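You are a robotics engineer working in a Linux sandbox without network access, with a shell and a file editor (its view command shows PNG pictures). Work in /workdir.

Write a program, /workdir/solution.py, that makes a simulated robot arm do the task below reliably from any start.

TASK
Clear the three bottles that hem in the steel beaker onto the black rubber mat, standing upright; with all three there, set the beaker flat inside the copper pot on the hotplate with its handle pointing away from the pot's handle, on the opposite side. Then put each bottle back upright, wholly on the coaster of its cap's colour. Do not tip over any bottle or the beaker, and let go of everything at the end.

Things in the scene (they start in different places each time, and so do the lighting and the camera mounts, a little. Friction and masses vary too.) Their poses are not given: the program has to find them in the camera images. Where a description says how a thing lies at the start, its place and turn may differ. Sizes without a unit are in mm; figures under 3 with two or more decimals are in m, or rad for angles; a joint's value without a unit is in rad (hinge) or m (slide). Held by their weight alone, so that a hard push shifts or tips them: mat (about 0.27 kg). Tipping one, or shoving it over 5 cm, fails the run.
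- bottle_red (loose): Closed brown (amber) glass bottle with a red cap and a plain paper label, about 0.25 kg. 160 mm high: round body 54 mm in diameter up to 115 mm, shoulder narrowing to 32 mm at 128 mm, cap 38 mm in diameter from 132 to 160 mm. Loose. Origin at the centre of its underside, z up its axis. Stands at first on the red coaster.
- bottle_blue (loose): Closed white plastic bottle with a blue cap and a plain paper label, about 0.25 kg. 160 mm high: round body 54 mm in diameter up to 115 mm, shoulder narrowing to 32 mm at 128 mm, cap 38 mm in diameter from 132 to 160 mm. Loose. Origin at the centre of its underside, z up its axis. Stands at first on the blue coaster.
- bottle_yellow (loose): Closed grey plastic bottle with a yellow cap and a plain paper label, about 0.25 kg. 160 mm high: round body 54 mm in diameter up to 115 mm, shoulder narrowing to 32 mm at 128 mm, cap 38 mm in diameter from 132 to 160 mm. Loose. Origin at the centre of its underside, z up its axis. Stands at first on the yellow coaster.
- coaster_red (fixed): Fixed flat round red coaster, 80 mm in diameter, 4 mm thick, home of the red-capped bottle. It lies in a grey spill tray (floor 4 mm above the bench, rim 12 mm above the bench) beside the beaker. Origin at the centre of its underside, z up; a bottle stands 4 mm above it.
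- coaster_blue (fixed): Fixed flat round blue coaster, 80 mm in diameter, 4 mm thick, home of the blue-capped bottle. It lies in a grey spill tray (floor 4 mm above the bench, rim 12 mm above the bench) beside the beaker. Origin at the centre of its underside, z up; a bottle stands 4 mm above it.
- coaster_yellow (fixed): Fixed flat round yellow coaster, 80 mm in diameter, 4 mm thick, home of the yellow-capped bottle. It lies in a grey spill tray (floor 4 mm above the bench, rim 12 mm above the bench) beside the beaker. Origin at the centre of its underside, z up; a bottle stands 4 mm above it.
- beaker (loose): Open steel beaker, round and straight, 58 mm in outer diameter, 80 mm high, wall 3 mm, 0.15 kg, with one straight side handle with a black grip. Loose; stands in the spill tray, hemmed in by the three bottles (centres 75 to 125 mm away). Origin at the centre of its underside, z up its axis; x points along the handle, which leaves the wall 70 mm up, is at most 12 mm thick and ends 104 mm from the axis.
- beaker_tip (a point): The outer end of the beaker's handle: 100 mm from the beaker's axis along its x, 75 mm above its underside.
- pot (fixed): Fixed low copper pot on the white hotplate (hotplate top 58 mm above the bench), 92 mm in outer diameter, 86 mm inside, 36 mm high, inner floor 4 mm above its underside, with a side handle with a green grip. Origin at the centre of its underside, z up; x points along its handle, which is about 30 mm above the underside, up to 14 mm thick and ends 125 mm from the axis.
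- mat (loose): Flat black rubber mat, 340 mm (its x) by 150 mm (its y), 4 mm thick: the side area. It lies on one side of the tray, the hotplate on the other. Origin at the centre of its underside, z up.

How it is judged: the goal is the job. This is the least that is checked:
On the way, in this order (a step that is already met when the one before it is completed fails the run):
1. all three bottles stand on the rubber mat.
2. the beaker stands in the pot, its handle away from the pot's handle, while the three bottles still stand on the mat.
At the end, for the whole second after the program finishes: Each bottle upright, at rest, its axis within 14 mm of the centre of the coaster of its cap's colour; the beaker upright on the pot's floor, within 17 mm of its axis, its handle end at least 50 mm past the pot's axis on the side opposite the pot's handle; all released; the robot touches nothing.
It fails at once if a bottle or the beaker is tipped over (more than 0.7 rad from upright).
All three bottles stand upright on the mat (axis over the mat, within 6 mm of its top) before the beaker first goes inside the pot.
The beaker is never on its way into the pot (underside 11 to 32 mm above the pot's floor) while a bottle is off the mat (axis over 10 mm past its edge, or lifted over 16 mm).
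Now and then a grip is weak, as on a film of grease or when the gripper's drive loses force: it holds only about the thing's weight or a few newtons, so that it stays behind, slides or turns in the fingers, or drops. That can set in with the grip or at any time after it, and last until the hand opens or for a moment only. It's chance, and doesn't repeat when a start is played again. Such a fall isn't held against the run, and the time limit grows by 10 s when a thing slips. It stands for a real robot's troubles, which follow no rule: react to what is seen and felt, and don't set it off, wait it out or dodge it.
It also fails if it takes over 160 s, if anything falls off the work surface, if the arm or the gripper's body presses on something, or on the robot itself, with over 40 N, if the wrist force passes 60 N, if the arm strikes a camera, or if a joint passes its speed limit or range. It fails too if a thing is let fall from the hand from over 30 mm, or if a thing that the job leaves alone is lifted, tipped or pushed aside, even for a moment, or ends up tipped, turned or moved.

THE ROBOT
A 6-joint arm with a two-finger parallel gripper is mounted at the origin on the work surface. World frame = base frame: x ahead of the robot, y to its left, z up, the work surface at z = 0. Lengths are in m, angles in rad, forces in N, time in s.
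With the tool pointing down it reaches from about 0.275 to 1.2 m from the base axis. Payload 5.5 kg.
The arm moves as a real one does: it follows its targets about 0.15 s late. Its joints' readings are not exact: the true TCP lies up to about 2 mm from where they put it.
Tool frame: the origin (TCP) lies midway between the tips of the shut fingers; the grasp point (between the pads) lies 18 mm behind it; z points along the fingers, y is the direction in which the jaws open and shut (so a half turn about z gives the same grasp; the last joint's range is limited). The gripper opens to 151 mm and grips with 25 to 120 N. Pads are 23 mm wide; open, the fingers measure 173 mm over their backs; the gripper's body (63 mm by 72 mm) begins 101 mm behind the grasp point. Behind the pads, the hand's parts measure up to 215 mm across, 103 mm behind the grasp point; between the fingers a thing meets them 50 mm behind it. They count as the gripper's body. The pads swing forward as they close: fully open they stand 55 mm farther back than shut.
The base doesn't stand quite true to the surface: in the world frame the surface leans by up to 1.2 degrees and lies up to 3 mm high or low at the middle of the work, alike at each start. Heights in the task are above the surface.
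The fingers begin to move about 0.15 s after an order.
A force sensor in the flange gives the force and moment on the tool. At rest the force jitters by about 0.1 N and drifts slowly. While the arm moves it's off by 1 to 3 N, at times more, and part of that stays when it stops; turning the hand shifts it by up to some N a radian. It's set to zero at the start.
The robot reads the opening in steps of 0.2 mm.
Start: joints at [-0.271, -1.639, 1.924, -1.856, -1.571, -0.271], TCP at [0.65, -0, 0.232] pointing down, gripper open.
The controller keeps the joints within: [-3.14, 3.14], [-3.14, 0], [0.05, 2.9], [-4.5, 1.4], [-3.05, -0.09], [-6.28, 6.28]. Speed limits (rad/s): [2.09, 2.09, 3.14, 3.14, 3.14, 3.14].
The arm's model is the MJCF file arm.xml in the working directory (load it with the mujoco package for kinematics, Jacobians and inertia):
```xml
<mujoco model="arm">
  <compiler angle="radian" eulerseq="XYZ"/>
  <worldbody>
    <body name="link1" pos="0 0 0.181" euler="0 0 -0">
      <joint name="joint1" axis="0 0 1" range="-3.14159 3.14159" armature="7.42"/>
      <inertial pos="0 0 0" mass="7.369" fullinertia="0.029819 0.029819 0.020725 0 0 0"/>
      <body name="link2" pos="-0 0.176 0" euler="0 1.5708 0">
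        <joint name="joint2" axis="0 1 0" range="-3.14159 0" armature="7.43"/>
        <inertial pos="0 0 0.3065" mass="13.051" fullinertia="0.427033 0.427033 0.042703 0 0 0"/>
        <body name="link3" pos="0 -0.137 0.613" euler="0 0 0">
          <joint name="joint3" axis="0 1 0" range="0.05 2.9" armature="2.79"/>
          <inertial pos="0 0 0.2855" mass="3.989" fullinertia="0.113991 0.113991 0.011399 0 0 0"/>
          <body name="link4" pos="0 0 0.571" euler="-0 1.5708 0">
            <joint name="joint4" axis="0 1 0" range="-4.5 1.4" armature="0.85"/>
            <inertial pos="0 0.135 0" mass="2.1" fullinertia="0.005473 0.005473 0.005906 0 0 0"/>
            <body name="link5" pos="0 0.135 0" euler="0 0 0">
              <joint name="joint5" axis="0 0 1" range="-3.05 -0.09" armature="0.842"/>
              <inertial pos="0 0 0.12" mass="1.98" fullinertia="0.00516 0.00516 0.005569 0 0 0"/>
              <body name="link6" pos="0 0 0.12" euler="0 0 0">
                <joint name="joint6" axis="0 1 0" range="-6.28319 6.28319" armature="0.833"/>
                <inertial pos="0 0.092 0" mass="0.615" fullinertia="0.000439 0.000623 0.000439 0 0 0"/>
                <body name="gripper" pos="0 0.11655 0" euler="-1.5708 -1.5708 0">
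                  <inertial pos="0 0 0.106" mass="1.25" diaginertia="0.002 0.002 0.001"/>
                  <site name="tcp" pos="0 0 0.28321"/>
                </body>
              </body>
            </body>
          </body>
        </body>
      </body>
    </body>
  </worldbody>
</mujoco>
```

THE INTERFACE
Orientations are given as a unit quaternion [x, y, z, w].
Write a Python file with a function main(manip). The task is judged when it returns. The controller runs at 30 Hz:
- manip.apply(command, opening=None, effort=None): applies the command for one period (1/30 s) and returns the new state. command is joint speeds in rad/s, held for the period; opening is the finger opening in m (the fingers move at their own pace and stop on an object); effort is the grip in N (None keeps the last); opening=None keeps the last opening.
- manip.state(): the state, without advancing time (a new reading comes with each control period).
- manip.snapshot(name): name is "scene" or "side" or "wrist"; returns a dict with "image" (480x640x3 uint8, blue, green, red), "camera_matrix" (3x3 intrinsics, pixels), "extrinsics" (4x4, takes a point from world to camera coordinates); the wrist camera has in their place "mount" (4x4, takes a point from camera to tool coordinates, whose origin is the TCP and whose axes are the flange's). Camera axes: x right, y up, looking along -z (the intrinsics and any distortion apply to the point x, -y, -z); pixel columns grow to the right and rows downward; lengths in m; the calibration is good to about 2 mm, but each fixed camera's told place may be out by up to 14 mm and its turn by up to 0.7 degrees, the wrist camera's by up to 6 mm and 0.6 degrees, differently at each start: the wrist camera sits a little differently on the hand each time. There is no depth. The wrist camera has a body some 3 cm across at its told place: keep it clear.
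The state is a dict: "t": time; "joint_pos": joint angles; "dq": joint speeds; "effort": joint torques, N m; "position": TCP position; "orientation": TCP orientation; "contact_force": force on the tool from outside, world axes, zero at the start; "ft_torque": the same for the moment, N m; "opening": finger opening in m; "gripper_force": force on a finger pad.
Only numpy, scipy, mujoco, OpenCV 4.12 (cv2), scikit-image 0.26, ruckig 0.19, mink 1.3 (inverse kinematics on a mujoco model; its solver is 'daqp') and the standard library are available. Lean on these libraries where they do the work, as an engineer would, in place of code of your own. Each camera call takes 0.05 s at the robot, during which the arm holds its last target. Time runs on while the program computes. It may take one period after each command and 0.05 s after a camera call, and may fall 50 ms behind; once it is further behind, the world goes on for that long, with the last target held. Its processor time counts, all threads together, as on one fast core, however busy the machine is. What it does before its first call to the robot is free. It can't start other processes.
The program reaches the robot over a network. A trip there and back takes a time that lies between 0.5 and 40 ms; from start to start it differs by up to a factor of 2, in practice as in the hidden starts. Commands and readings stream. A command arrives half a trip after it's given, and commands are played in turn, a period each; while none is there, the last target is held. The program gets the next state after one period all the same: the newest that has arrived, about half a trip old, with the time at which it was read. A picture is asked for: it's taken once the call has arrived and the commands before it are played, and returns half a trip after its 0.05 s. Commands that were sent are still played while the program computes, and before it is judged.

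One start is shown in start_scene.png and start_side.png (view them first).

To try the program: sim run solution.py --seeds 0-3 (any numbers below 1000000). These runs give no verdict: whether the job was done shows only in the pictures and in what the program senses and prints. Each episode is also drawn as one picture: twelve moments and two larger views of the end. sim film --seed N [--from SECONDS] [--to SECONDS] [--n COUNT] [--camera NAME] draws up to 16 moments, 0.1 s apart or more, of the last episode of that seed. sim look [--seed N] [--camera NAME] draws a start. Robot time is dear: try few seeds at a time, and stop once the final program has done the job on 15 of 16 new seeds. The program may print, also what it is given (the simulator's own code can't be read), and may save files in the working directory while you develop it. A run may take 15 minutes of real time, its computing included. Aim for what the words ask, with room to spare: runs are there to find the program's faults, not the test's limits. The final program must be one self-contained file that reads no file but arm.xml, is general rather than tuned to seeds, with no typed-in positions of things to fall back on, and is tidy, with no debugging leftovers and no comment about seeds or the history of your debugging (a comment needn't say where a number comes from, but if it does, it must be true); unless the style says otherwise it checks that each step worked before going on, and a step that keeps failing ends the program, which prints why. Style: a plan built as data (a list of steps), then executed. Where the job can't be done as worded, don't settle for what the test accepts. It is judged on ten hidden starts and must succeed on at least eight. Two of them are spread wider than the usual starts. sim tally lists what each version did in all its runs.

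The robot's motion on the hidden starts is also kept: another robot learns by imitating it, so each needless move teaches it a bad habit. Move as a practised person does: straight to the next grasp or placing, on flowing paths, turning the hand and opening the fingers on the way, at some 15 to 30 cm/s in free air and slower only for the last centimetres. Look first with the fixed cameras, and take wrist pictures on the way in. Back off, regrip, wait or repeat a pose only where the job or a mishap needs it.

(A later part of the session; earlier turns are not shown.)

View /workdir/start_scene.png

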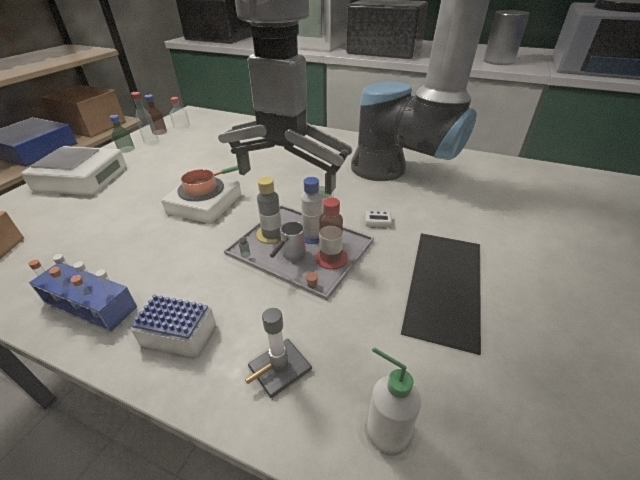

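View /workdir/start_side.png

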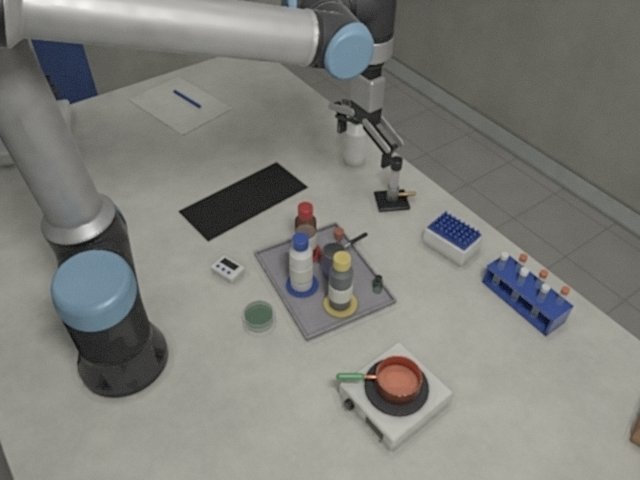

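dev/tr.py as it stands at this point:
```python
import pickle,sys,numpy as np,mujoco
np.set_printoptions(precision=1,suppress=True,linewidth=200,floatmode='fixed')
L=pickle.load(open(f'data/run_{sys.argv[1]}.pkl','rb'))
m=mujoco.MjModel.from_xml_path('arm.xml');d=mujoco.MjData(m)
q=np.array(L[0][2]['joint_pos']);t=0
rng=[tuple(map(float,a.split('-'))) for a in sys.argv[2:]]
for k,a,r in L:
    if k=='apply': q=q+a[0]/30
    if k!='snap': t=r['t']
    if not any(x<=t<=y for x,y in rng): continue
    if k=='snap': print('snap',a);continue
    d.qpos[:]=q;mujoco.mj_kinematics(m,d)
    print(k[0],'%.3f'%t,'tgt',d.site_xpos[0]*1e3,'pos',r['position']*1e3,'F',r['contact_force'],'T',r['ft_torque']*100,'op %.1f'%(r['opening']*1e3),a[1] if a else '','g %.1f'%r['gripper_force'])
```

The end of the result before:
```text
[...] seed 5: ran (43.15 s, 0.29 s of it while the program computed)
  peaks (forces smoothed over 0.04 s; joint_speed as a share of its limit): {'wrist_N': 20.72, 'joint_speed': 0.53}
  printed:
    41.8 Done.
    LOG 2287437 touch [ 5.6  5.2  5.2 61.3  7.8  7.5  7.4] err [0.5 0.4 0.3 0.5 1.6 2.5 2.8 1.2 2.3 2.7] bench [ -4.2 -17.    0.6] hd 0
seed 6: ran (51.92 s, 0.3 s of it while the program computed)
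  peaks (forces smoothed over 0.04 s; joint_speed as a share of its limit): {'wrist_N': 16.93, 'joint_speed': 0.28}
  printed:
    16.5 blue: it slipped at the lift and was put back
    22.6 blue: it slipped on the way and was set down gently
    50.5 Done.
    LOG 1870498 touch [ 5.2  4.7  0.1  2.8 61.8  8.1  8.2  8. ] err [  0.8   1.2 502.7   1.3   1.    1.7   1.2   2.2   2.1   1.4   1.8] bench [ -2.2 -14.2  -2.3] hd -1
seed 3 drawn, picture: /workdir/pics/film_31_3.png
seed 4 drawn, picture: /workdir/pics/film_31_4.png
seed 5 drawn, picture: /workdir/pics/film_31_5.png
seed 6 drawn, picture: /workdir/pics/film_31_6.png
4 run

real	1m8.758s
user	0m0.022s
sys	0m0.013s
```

```bash
cd /workdir; awk '$1>12 && $1<24' data/run_1870498.txt; python dev/tr.py 1870498 14.0-16.2 17.4-22.2 | cut -c1-140 | awk 'NR%2==0 || /snap/'; grep -h "missed \['pot\|'pot'" data/run_*.txt | wc -l
python - <<'E'
import pickle,numpy as np,cv2
L=pickle.load(open('/workdir/data/run_2149282.pkl','rb'))
S=[r for k,a,r in L if k!='snap'];t=np.array([s['t'] for s in S]);p=np.array([s['position'] for s in S])
k=np.diff(t,prepend=-1)>1e-6;t=t[k];p=p[k];v=np.linalg.norm(np.diff(p,axis=0),axis=1)/np.diff(t)
print([(round(a,2),round(b,3)) for a,b in zip(t[1:],np.diff(t)) if b>.075])
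im=np.full((900,1800,3),255,np.uint8)
for r in range(2):
  for y,c,sc in((v,(255,0,0),1200),(p[1:,2],(0,0,255),1200)):
    cv2.polylines(im,[np.int32(np.c_[(t[1:]-r*21)*85,r*450+430-y*sc])],False,c,1,cv2.LINE_AA)
  for g in (0,.1,.2,.3): cv2.line(im,(0,int(r*450+430-g*1200)),(1800,int(r*450+430-g*1200)),(200,200,200))
cv2.imwrite('/workdir/pics/z.png',im)
E
```

View /workdir/pics/z.png

View /workdir/pics/film_31_6.png

```text
13.61 study wrist missed ['mat', 'pot'] v 0.28 dt -5 ('blue', array([516.8, 154.5,   8. ])) hb -6
14.53 grip blue [-0.3  0.   0.   0. ]
14.53 study wrist missed ['mat', 'pot'] v 0.00  ('red coaster', array([502.3, -39.1,   4. ])) hb -6
14.53 HOLD ('blue',) None op 36.3 g 30 [ -0.    0.  130.  -11.7]
14.53 route h 70 ratio 1.04
14.92 grip blue [-0.3  0.1  3.8  0. ]
15.78 touch True height 0.1
16.51 study wrist missed [] v 0.00  ('blue', array([516.3, 154. ,   8. ])) 
16.51 PRINT blue: it slipped at the lift and was put back
16.51 DONE? blue mat False [ 77.3 496.7]
17.09 grip blue [ 0.3 -0.   0.   0. ]
17.09 study wrist missed ['mat', 'pot'] v 0.00  ('red coaster', array([502.5, -39.4,   4. ])) hb -6
17.09 HOLD ('blue',) None op 36.3 g 31 [ -0.1   0.  129.3 -11.6]
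17.09 route h 70 ratio 1.04
17.52 grip blue [ 0.3 -0.   0.4  0. ]
17.52 study wrist missed ['mat'] v 0.15  
19.73 grip blue [0.3 0.  6.6 0. ]
19.73 study wrist missed [] v 0.24 dt -5 ('mat', array([ 539.2, -345.3,    0. ])) 
19.92 grip blue [0.2 0.1 7.1 0. ]
21.92 touch True height 2.8
22.64 study wrist missed [] v 0.00  ('blue', array([ 440.7, -342.5,    4. ])) 
22.64 PRINT blue: it slipped on the way and was set down gently
22.64 DONE? blue mat True [1.3 0.4]
22.64 PRINT blue: stands on the mat
a 14.042 tgt [518.6 154.6 142.7] pos [518.7 152.8 159.0] F [-0.2 -0.2 -0.6] T [ 7.7  1.9 -0.7] op 73.9 0.074 g 0.0
a 14.108 tgt [518.6 154.6 138.8] pos [518.5 153.9 150.8] F [-1.2  0.3 -0.1] T [ 3.6  2.2 -1.5] op 73.9 0.0 g 0.0
a 14.175 tgt [518.6 154.6 136.4] pos [518.5 154.3 144.9] F [0.2 0.4 0.1] T [0.6 2.0 0.4] op 73.9 0.0 g 0.0
a 14.242 tgt [518.6 154.6 135.9] pos [518.4 154.5 140.6] F [-0.1 -0.3 -0.2] T [-0.1  1.0 -0.2] op 72.5 0.0 g 0.0
a 14.308 tgt [518.6 154.6 135.9] pos [518.4 154.5 138.0] F [-0.5  0.7 -0.0] T [-0.2  2.3 -1.8] op 62.4 0.0 g 0.0
a 14.375 tgt [518.6 154.6 135.9] pos [518.5 154.6 136.8] F [ 0.0 -0.2  0.1] T [-0.4  0.5 -0.0] op 51.7 0.0 g 0.0
a 14.442 tgt [518.6 154.6 135.9] pos [518.5 154.6 136.3] F [-0.3  0.5 -0.0] T [-0.8  1.7 -0.4] op 41.0 0.0 g 0.0
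snap wrist
a 14.567 tgt [518.6 154.6 136.2] pos [518.9 154.6 136.4] F [-1.5 -0.2  6.9] T [-4.7 60.9 -0.7] op 36.3 0.0 g 30.1
a 14.633 tgt [518.6 154.6 138.2] pos [518.9 154.6 136.4] F [-0.9 -0.0  3.1] T [-0.0 36.6 -1.0] op 36.3 0.0 g 29.9
a 14.700 tgt [518.6 154.6 143.3] pos [518.5 154.6 136.9] F [ 0.1 -0.6 -2.3] T [-10.2   1.9  -0.2] op 36.3 0.0 g 29.9
a 14.767 tgt [518.5 154.6 137.8] pos [518.2 154.6 139.3] F [-0.8 -0.4 -1.5] T [-16.5   8.7   0.3] op 37.3 0.0 g 11.0
a 14.833 tgt [518.6 154.6 137.7] pos [518.9 154.6 140.8] F [-0.3 -0.9  2.0] T [-17.6   9.5  -0.5] op 37.3 0.0 g 9.4
snap wrist
a 14.950 tgt [518.6 154.5 137.7] pos [518.7 154.6 138.8] F [-0.3 -0.7  0.8] T [-22.0  -0.6  -1.6] op 37.4 0.0 g 9.5
a 15.017 tgt [518.5 154.5 137.7] pos [518.6 154.5 138.2] F [-0.3 -0.4  1.1] T [-19.8  -1.2  -0.4] op 37.4 0.0 g 9.5
a 15.083 tgt [518.5 154.5 137.7] pos [518.6 154.5 138.0] F [-0.0 -0.7  1.3] T [-20.5  -0.4  -0.5] op 37.4 0.0 g 9.5
a 15.150 tgt [518.5 154.5 136.5] pos [518.6 154.5 137.9] F [ 0.0 -0.4  1.4] T [-21.5   1.3   0.3] op 37.4 0.0 g 9.5
a 15.217 tgt [518.5 154.5 135.3] pos [518.7 154.5 137.4] F [ 0.3 -0.6  1.4] T [-22.3   1.7  -0.3] op 37.4 0.0 g 9.5
a 15.283 tgt [518.5 154.5 134.1] pos [518.7 154.5 136.6] F [-0.1 -0.4  1.1] T [-22.6   0.5  -0.2] op 37.4 0.0 g 9.5
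a 15.350 tgt [518.5 154.5 132.9] pos [518.6 154.4 135.5] F [-0.1 -0.8  1.6] T [-23.8   0.9   0.2] op 37.4 0.0 g 9.5
a 15.417 tgt [518.5 154.5 131.7] pos [518.6 154.4 134.4] F [ 0.2 -0.2  1.4] T [-22.4   1.2  -0.4] op 37.4 0.0 g 9.5
a 15.483 tgt [518.5 154.5 130.5] pos [518.6 154.4 133.2] F [-0.6 -0.5  1.0] T [-23.1   1.6  -0.7] op 37.4 0.0 g 9.5
a 15.550 tgt [518.5 154.5 129.3] pos [518.6 154.4 132.0] F [-0.2 -0.7  0.8] T [-24.3   1.9  -0.8] op 37.4 0.0 g 9.5
a 15.617 tgt [518.5 154.5 128.1] pos [518.6 154.4 130.8] F [-0.3 -0.5  1.1] T [-22.7   1.4  -0.3] op 37.4 0.0 g 9.5
a 15.683 tgt [518.5 154.5 126.9] pos [518.6 154.4 129.6] F [ 0.2 -0.3  1.6] T [-25.3   1.9  -1.5] op 37.4 0.0 g 9.5
a 15.750 tgt [518.5 154.5 125.7] pos [518.8 154.4 128.6] F [-0.6 -1.0  8.2] T [-45.4  19.5  -1.3] op 37.6 0.0 g 9.7
a 15.817 tgt [518.5 154.5 128.6] pos [519.3 154.4 128.1] F [-0.6 -0.7 11.0] T [-48.8  23.3  -0.6] op 37.9 0.074 g 9.3
a 15.883 tgt [518.5 154.5 128.6] pos [519.3 154.4 128.5] F [ 0.6 -0.8  6.4] T [-39.7  -4.9   0.8] op 37.9 0.074 g 5.5
a 15.950 tgt [518.5 154.5 128.6] pos [519.1 154.4 128.7] F [-0.0  0.1  0.7] T [ 0.5 -4.7  0.1] op 39.4 0.074 g 0.1
a 16.017 tgt [518.5 154.5 128.6] pos [518.6 154.5 128.5] F [-0.1 -0.2  0.0] T [0.6 2.7 0.3] op 49.6 0.074 g 0.0
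a 16.083 tgt [518.5 154.5 128.6] pos [518.6 154.5 128.5] F [-0.0 -0.0  0.2] T [ 0.4  1.0 -0.1] op 60.2 0.074 g 0.0
a 16.150 tgt [518.5 154.5 128.6] pos [518.5 154.5 128.6] F [-0.3  0.2  0.1] T [ 0.5  0.8 -0.1] op 70.8 0.074 g 0.0
a 17.425 tgt [517.2 153.4 170.8] pos [517.4 154.1 147.9] F [-0.5  0.9 -5.4] T [ 3.5  1.1 -1.5] op 36.3 0.0 g 30.7
snap wrist
a 17.550 tgt [513.5 150.3 182.3] pos [516.9 153.1 166.3] F [ 0.9  0.4 -2.2] T [ 5.0 -8.2 -1.5] op 36.3 0.0 g 30.7
a 17.617 tgt [506.4 144.4 190.5] pos [515.5 151.9 173.8] F [ 0.7  0.7 -3.4] T [ 19.6 -16.6  -1.7] op 36.3 0.0 g 30.2
a 17.683 tgt [496.7 135.1 195.7] pos [511.6 148.7 181.3] F [ 0.8  1.8 -5.2] T [ 30.3 -31.2   0.1] op 36.2 0.0 g 30.7
a 17.750 tgt [486.3 123.4 198.0] pos [505.2 142.7 188.2] F [ 2.0  1.5 -2.4] T [ 31.2 -20.7  -1.0] op 36.2 0.0 g 30.7
a 17.817 tgt [476.8 110.6 198.4] pos [496.9 134.0 193.2] F [-0.1  1.9 -2.3] T [24.0 -7.2 -0.4] op 36.2 0.0 g 30.7
a 17.883 tgt [468.4  97.0 198.5] pos [487.7 123.2 196.1] F [ 1.0  1.0 -1.6] T [16.1  4.4 -0.5] op 36.2 0.0 g 30.7
a 17.950 tgt [461.2  82.7 198.5] pos [478.7 111.0 197.5] F [-0.8  0.3 -3.2] T [13.5  9.5 -1.3] op 36.2 0.0 g 30.7
a 18.017 tgt [454.9  68.0 198.5] pos [470.4  97.8 198.0] F [-1.0  1.0 -3.1] T [ 9.6 12.2 -1.9] op 36.2 0.0 g 30.7
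a 18.083 tgt [449.7  52.9 198.5] pos [463.1  83.8 198.2] F [-0.6  0.1 -3.2] T [ 7.9 12.4 -1.8] op 36.2 0.0 g 30.7
a 18.150 tgt [445.4  37.5 198.5] pos [456.8  69.3 198.3] F [ 0.2 -0.5 -3.9] T [ 5.7 12.0 -0.4] op 36.2 0.0 g 30.7
a 18.217 tgt [441.9  21.8 198.5] pos [451.5  54.4 198.4] F [-0.4  0.2 -3.9] T [ 4.2 13.5 -0.7] op 36.2 0.0 g 30.7
a 18.283 tgt [439.1   6.1 198.5] pos [446.9  39.2 198.3] F [ 0.0  0.1 -3.3] T [ 2.0 11.8 -1.6] op 36.2 0.0 g 30.7
a 18.350 tgt [436.9  -9.8 198.5] pos [443.3  23.8 198.3] F [-1.2 -0.1 -2.9] T [ 2.2 11.1 -2.0] op 36.2 0.0 g 30.7
a 18.417 tgt [435.3 -25.7 198.5] pos [440.3   8.2 198.3] F [-0.4  0.4 -2.8] T [ 1.9  9.4 -0.7] op 36.2 0.0 g 30.7
a 18.483 tgt [434.2 -41.7 198.5] pos [438.0  -7.6 198.2] F [-0.4 -0.1 -3.2] T [ 0.7  8.4 -0.2] op 36.2 0.0 g 30.7
a 18.550 tgt [433.6 -57.7 198.5] pos [436.3 -23.4 198.2] F [ 0.1  0.6 -3.9] T [-0.5  7.5 -0.3] op 36.2 0.0 g 30.7
a 18.617 tgt [433.3 -73.7 198.5] pos [435.1 -39.3 198.2] F [-0.1  0.5 -3.7] T [ 0.7  9.2 -2.7] op 36.2 0.0 g 30.7
a 18.683 tgt [433.3 -89.7 198.5] pos [434.3 -55.2 198.2] F [ 0.0 -0.4 -2.5] T [ 0.9  6.2 -0.8] op 36.2 0.0 g 30.7
a 18.750 tgt [ 433.7 -105.7  198.5] pos [434.0 -71.1 198.2] F [-0.0  0.6 -3.1] T [-0.1  6.9 -1.7] op 36.2 0.0 g 30.7
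a 18.817 tgt [ 434.2 -121.7  198.5] pos [433.9 -87.1 198.2] F [ 0.0  0.9 -2.2] T [ 0.3  6.3 -1.2] op 36.2 0.0 g 30.7
a 18.883 tgt [ 435.0 -137.6  198.5] pos [ 434.2 -103.0  198.2] F [-1.2  0.6 -3.1] T [-0.2  4.9 -1.6] op 36.2 0.0 g 30.7
a 18.950 tgt [ 435.9 -153.6  198.5] pos [ 434.7 -119.0  198.2] F [-0.8  0.8 -3.1] T [ 0.6  5.1 -2.1] op 36.2 0.0 g 30.7
a 19.017 tgt [ 437.0 -169.6  198.5] pos [ 435.4 -135.0  198.3] F [-1.1  0.8 -3.0] T [ 0.8  3.6 -1.1] op 36.2 0.0 g 30.7
a 19.083 tgt [ 438.1 -185.5  198.5] pos [ 436.2 -150.9  198.3] F [-1.4  0.5 -2.3] T [-0.1  3.9 -2.4] op 36.2 0.0 g 30.7
a 19.150 tgt [ 439.2 -201.5  198.5] pos [ 437.2 -166.9  198.3] F [-1.7 -0.4 -3.5] T [ 0.0  2.9 -1.3] op 36.2 0.0 g 30.7
a 19.217 tgt [ 440.4 -217.5  198.5] pos [ 438.3 -182.8  198.3] F [-1.2  0.6 -3.8] T [-0.6  4.2 -2.0] op 36.2 0.0 g 30.7
a 19.283 tgt [ 441.5 -233.4  198.5] pos [ 439.4 -198.8  198.3] F [-0.7  0.5 -3.5] T [-2.0  3.6 -1.0] op 36.2 0.0 g 30.7
a 19.350 tgt [ 442.5 -249.4  198.5] pos [ 440.5 -214.7  198.3] F [-0.0 -0.0 -3.4] T [-1.1  2.9 -1.6] op 36.2 0.0 g 30.7
a 19.417 tgt [ 443.3 -265.4  198.5] pos [ 441.5 -230.7  198.3] F [ 0.4  0.0 -2.2] T [-0.9  1.2  0.4] op 36.2 0.0 g 30.7
a 19.483 tgt [ 443.8 -281.4  198.5] pos [ 442.5 -246.7  198.3] F [ 0.1  0.6 -2.9] T [ 0.4  1.2 -2.0] op 36.2 0.0 g 30.7
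a 19.550 tgt [ 444.0 -297.3  198.1] pos [ 443.2 -262.6  198.3] F [ 0.3 -0.2 -3.0] T [-1.7 -0.2 -0.9] op 36.2 0.0 g 30.7
a 19.617 tgt [ 443.6 -313.1  196.1] pos [ 443.7 -278.6  198.2] F [ 0.5  0.3 -1.5] T [-0.5 -0.3 -1.6] op 36.2 0.0 g 30.7
a 19.683 tgt [ 442.8 -327.1  191.0] pos [ 443.9 -294.6  197.3] F [ 0.3  0.4 -1.4] T [-7.0 -1.2 -0.8] op 36.2 0.0 g 30.7
snap wrist
s 19.733 tgt [ 442.8 -327.1  191.0] pos [ 443.8 -306.1  195.7] F [ 0.7 -2.5 -2.0] T [-62.0  -2.0  -0.7] op 36.2  g 30.8
a 19.800 tgt [ 442.9 -327.1  195.7] pos [ 443.2 -316.8  193.5] F [ 0.4 -2.4 -5.8] T [-59.1   6.5  -1.6] op 36.2 0.0 g 30.8
a 19.867 tgt [ 442.9 -327.1  195.7] pos [ 442.8 -322.3  193.8] F [ 0.6 -0.7 -3.8] T [-31.8   6.2  -1.1] op 36.2 0.0 g 30.8
snap wrist
s 19.917 tgt [ 442.9 -327.1  195.7] pos [ 442.8 -324.5  194.5] F [-0.2 -0.3 -3.2] T [-19.5   1.1  -1.7] op 36.2  g 30.8
a 19.983 tgt [ 442.8 -328.1  195.7] pos [ 442.7 -326.0  195.0] F [-0.5  0.5 -2.8] T [-5.7  3.2 -2.3] op 36.2 0.0 g 30.8
a 20.050 tgt [ 442.4 -331.5  195.7] pos [ 442.7 -326.9  195.2] F [ 0.1  1.6 -3.0] T [ 8.8  0.6 -2.6] op 36.2 0.0 g 30.8
a 20.117 tgt [ 441.8 -337.5  194.2] pos [ 442.5 -328.8  195.3] F [-0.2  1.2 -2.9] T [20.7  0.9 -1.6] op 36.2 0.0 g 30.8
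a 20.183 tgt [ 441.4 -341.4  188.2] pos [ 442.2 -332.4  194.8] F [-0.2  1.0 -1.3] T [ 8.9  2.7 -1.0] op 36.2 0.0 g 30.8
a 20.250 tgt [ 441.2 -342.7  180.4] pos [ 441.9 -336.6  192.2] F [-0.3 -0.2 -1.3] T [-13.9   4.3  -1.2] op 36.2 0.0 g 30.8
a 20.317 tgt [ 441.2 -342.9  172.6] pos [ 441.6 -339.7  187.1] F [-0.8  0.2 -2.6] T [-17.9   5.0  -1.1] op 36.2 0.0 g 30.8
a 20.383 tgt [ 441.2 -342.9  166.7] pos [ 441.4 -341.4  180.5] F [ 0.1  0.0 -3.0] T [-13.2   5.2  -0.8] op 36.2 0.0 g 30.8
a 20.450 tgt [ 441.2 -342.9  162.5] pos [ 441.2 -342.1  173.8] F [ 0.2  0.5 -2.9] T [-6.2  4.1 -0.2] op 36.2 0.0 g 30.8
a 20.517 tgt [ 441.2 -342.9  159.3] pos [ 441.0 -342.3  168.1] F [-0.8  0.3 -3.4] T [-5.6  4.4 -1.1] op 36.2 0.0 g 30.8
a 20.583 tgt [ 441.2 -342.9  157.9] pos [ 441.0 -342.5  163.6] F [-0.0 -0.1 -2.7] T [-6.2  3.3  0.3] op 36.2 0.0 g 30.8
a 20.650 tgt [ 441.2 -342.9  157.9] pos [ 441.0 -342.5  160.5] F [-0.4  0.2 -4.0] T [-3.0  3.4 -0.4] op 36.2 0.0 g 30.8
a 20.717 tgt [ 441.2 -342.9  157.3] pos [ 441.0 -342.5  158.8] F [-0.5  0.0 -3.4] T [-0.2  4.2 -0.9] op 36.2 0.0 g 30.8
a 20.783 tgt [ 441.2 -342.9  156.1] pos [ 441.0 -342.6  157.9] F [-0.5  0.1 -2.4] T [-3.8  2.6 -1.2] op 36.2 0.0 g 30.8
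a 20.850 tgt [ 441.2 -342.9  154.9] pos [ 441.1 -342.7  157.0] F [-0.4 -0.1 -2.6] T [-3.5  3.0 -1.2] op 36.2 0.0 g 30.8
a 20.917 tgt [ 441.2 -342.9  153.7] pos [ 441.1 -342.7  155.9] F [-0.4  0.2 -2.5] T [-2.1  2.5 -0.2] op 36.2 0.0 g 30.8
a 20.983 tgt [ 441.2 -342.9  152.5] pos [ 441.1 -342.7  154.8] F [-0.7  0.2 -2.9] T [-2.1  4.9 -2.2] op 36.2 0.0 g 30.8
a 21.050 tgt [ 441.2 -342.9  151.3] pos [ 441.1 -342.7  153.6] F [-0.3 -0.7 -3.2] T [-3.7  3.2 -0.7] op 36.2 0.0 g 30.8
a 21.117 tgt [ 441.2 -342.9  150.1] pos [ 441.1 -342.7  152.4] F [-0.1 -0.6 -2.8] T [-3.4  2.6  0.7] op 36.2 0.0 g 30.8
a 21.183 tgt [ 441.2 -342.9  148.9] pos [ 441.1 -342.7  151.2] F [-0.6 -0.1 -3.2] T [-2.4  2.7 -0.4] op 36.2 0.0 g 30.8
a 21.250 tgt [ 441.2 -342.9  147.7] pos [ 441.1 -342.6  150.0] F [-0.1  0.3 -3.1] T [-3.1  3.8 -0.2] op 36.2 0.0 g 30.8
a 21.317 tgt [ 441.2 -342.9  146.5] pos [ 441.1 -342.7  148.8] F [ 0.1 -0.0 -2.9] T [-3.3  2.7  0.1] op 36.2 0.0 g 30.8
a 21.383 tgt [ 441.2 -342.9  145.3] pos [ 441.1 -342.7  147.6] F [ 0.3  0.1 -2.6] T [-2.9  3.0  0.1] op 36.2 0.0 g 30.8
a 21.450 tgt [ 441.2 -342.9  144.1] pos [ 441.1 -342.7  146.4] F [-0.5  0.1 -2.4] T [-3.8  5.1 -1.4] op 36.2 0.0 g 30.8
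a 21.517 tgt [ 441.2 -342.9  142.9] pos [ 441.1 -342.7  145.2] F [-0.2  0.2 -2.8] T [-3.5  3.9 -1.6] op 36.2 0.0 g 30.8
a 21.583 tgt [ 441.2 -342.9  141.7] pos [ 441.1 -342.7  144.0] F [-0.3 -0.2 -2.9] T [-2.3  3.8 -1.5] op 36.2 0.0 g 30.8
a 21.650 tgt [ 441.2 -342.9  140.5] pos [ 441.1 -342.7  142.8] F [-0.2  0.1 -2.8] T [-3.1  2.6 -0.2] op 36.2 0.0 g 30.8
a 21.717 tgt [ 441.2 -342.9  139.3] pos [ 441.1 -342.6  141.6] F [-0.3  0.1 -2.5] T [-3.4  3.8 -0.8] op 36.2 0.0 g 30.8
a 21.783 tgt [ 441.2 -342.9  138.1] pos [ 441.1 -342.6  140.4] F [-0.1  0.0 -2.6] T [-3.5  4.5 -0.9] op 36.2 0.0 g 30.8
a 21.850 tgt [ 441.2 -342.9  136.9] pos [ 441.1 -342.6  139.2] F [-0.0  0.3 -2.7] T [-2.1  3.2  0.3] op 36.2 0.0 g 30.8
a 21.917 tgt [ 441.2 -342.9  138.7] pos [ 441.5 -343.0  138.6] F [ 0.4  5.0 16.1] T [208.0  -9.9  -4.0] op 36.2 0.0 g 32.7
a 21.983 tgt [ 441.2 -342.9  138.7] pos [ 441.7 -343.2  138.6] F [-0.0  3.9 10.5] T [182.0  11.8  -2.9] op 36.2 0.074 g 32.3
a 22.050 tgt [ 441.2 -342.9  138.7] pos [ 441.5 -343.0  138.7] F [-0.1  2.8  5.7] T [117.9   3.0  -4.1] op 36.2 0.074 g 31.7
a 22.117 tgt [ 441.2 -342.9  138.7] pos [ 441.3 -342.9  138.6] F [-0.6  0.4  0.3] T [ 1.9  4.9 -2.5] op 42.5 0.074 g 0.0
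a 22.183 tgt [ 441.2 -342.9  138.7] pos [ 441.2 -342.9  138.6] F [-0.2  0.5  0.5] T [ 0.1  2.6 -1.7] op 53.1 0.074 g 0.0
96
[(np.float64(0.42), np.float64(0.258))]
```

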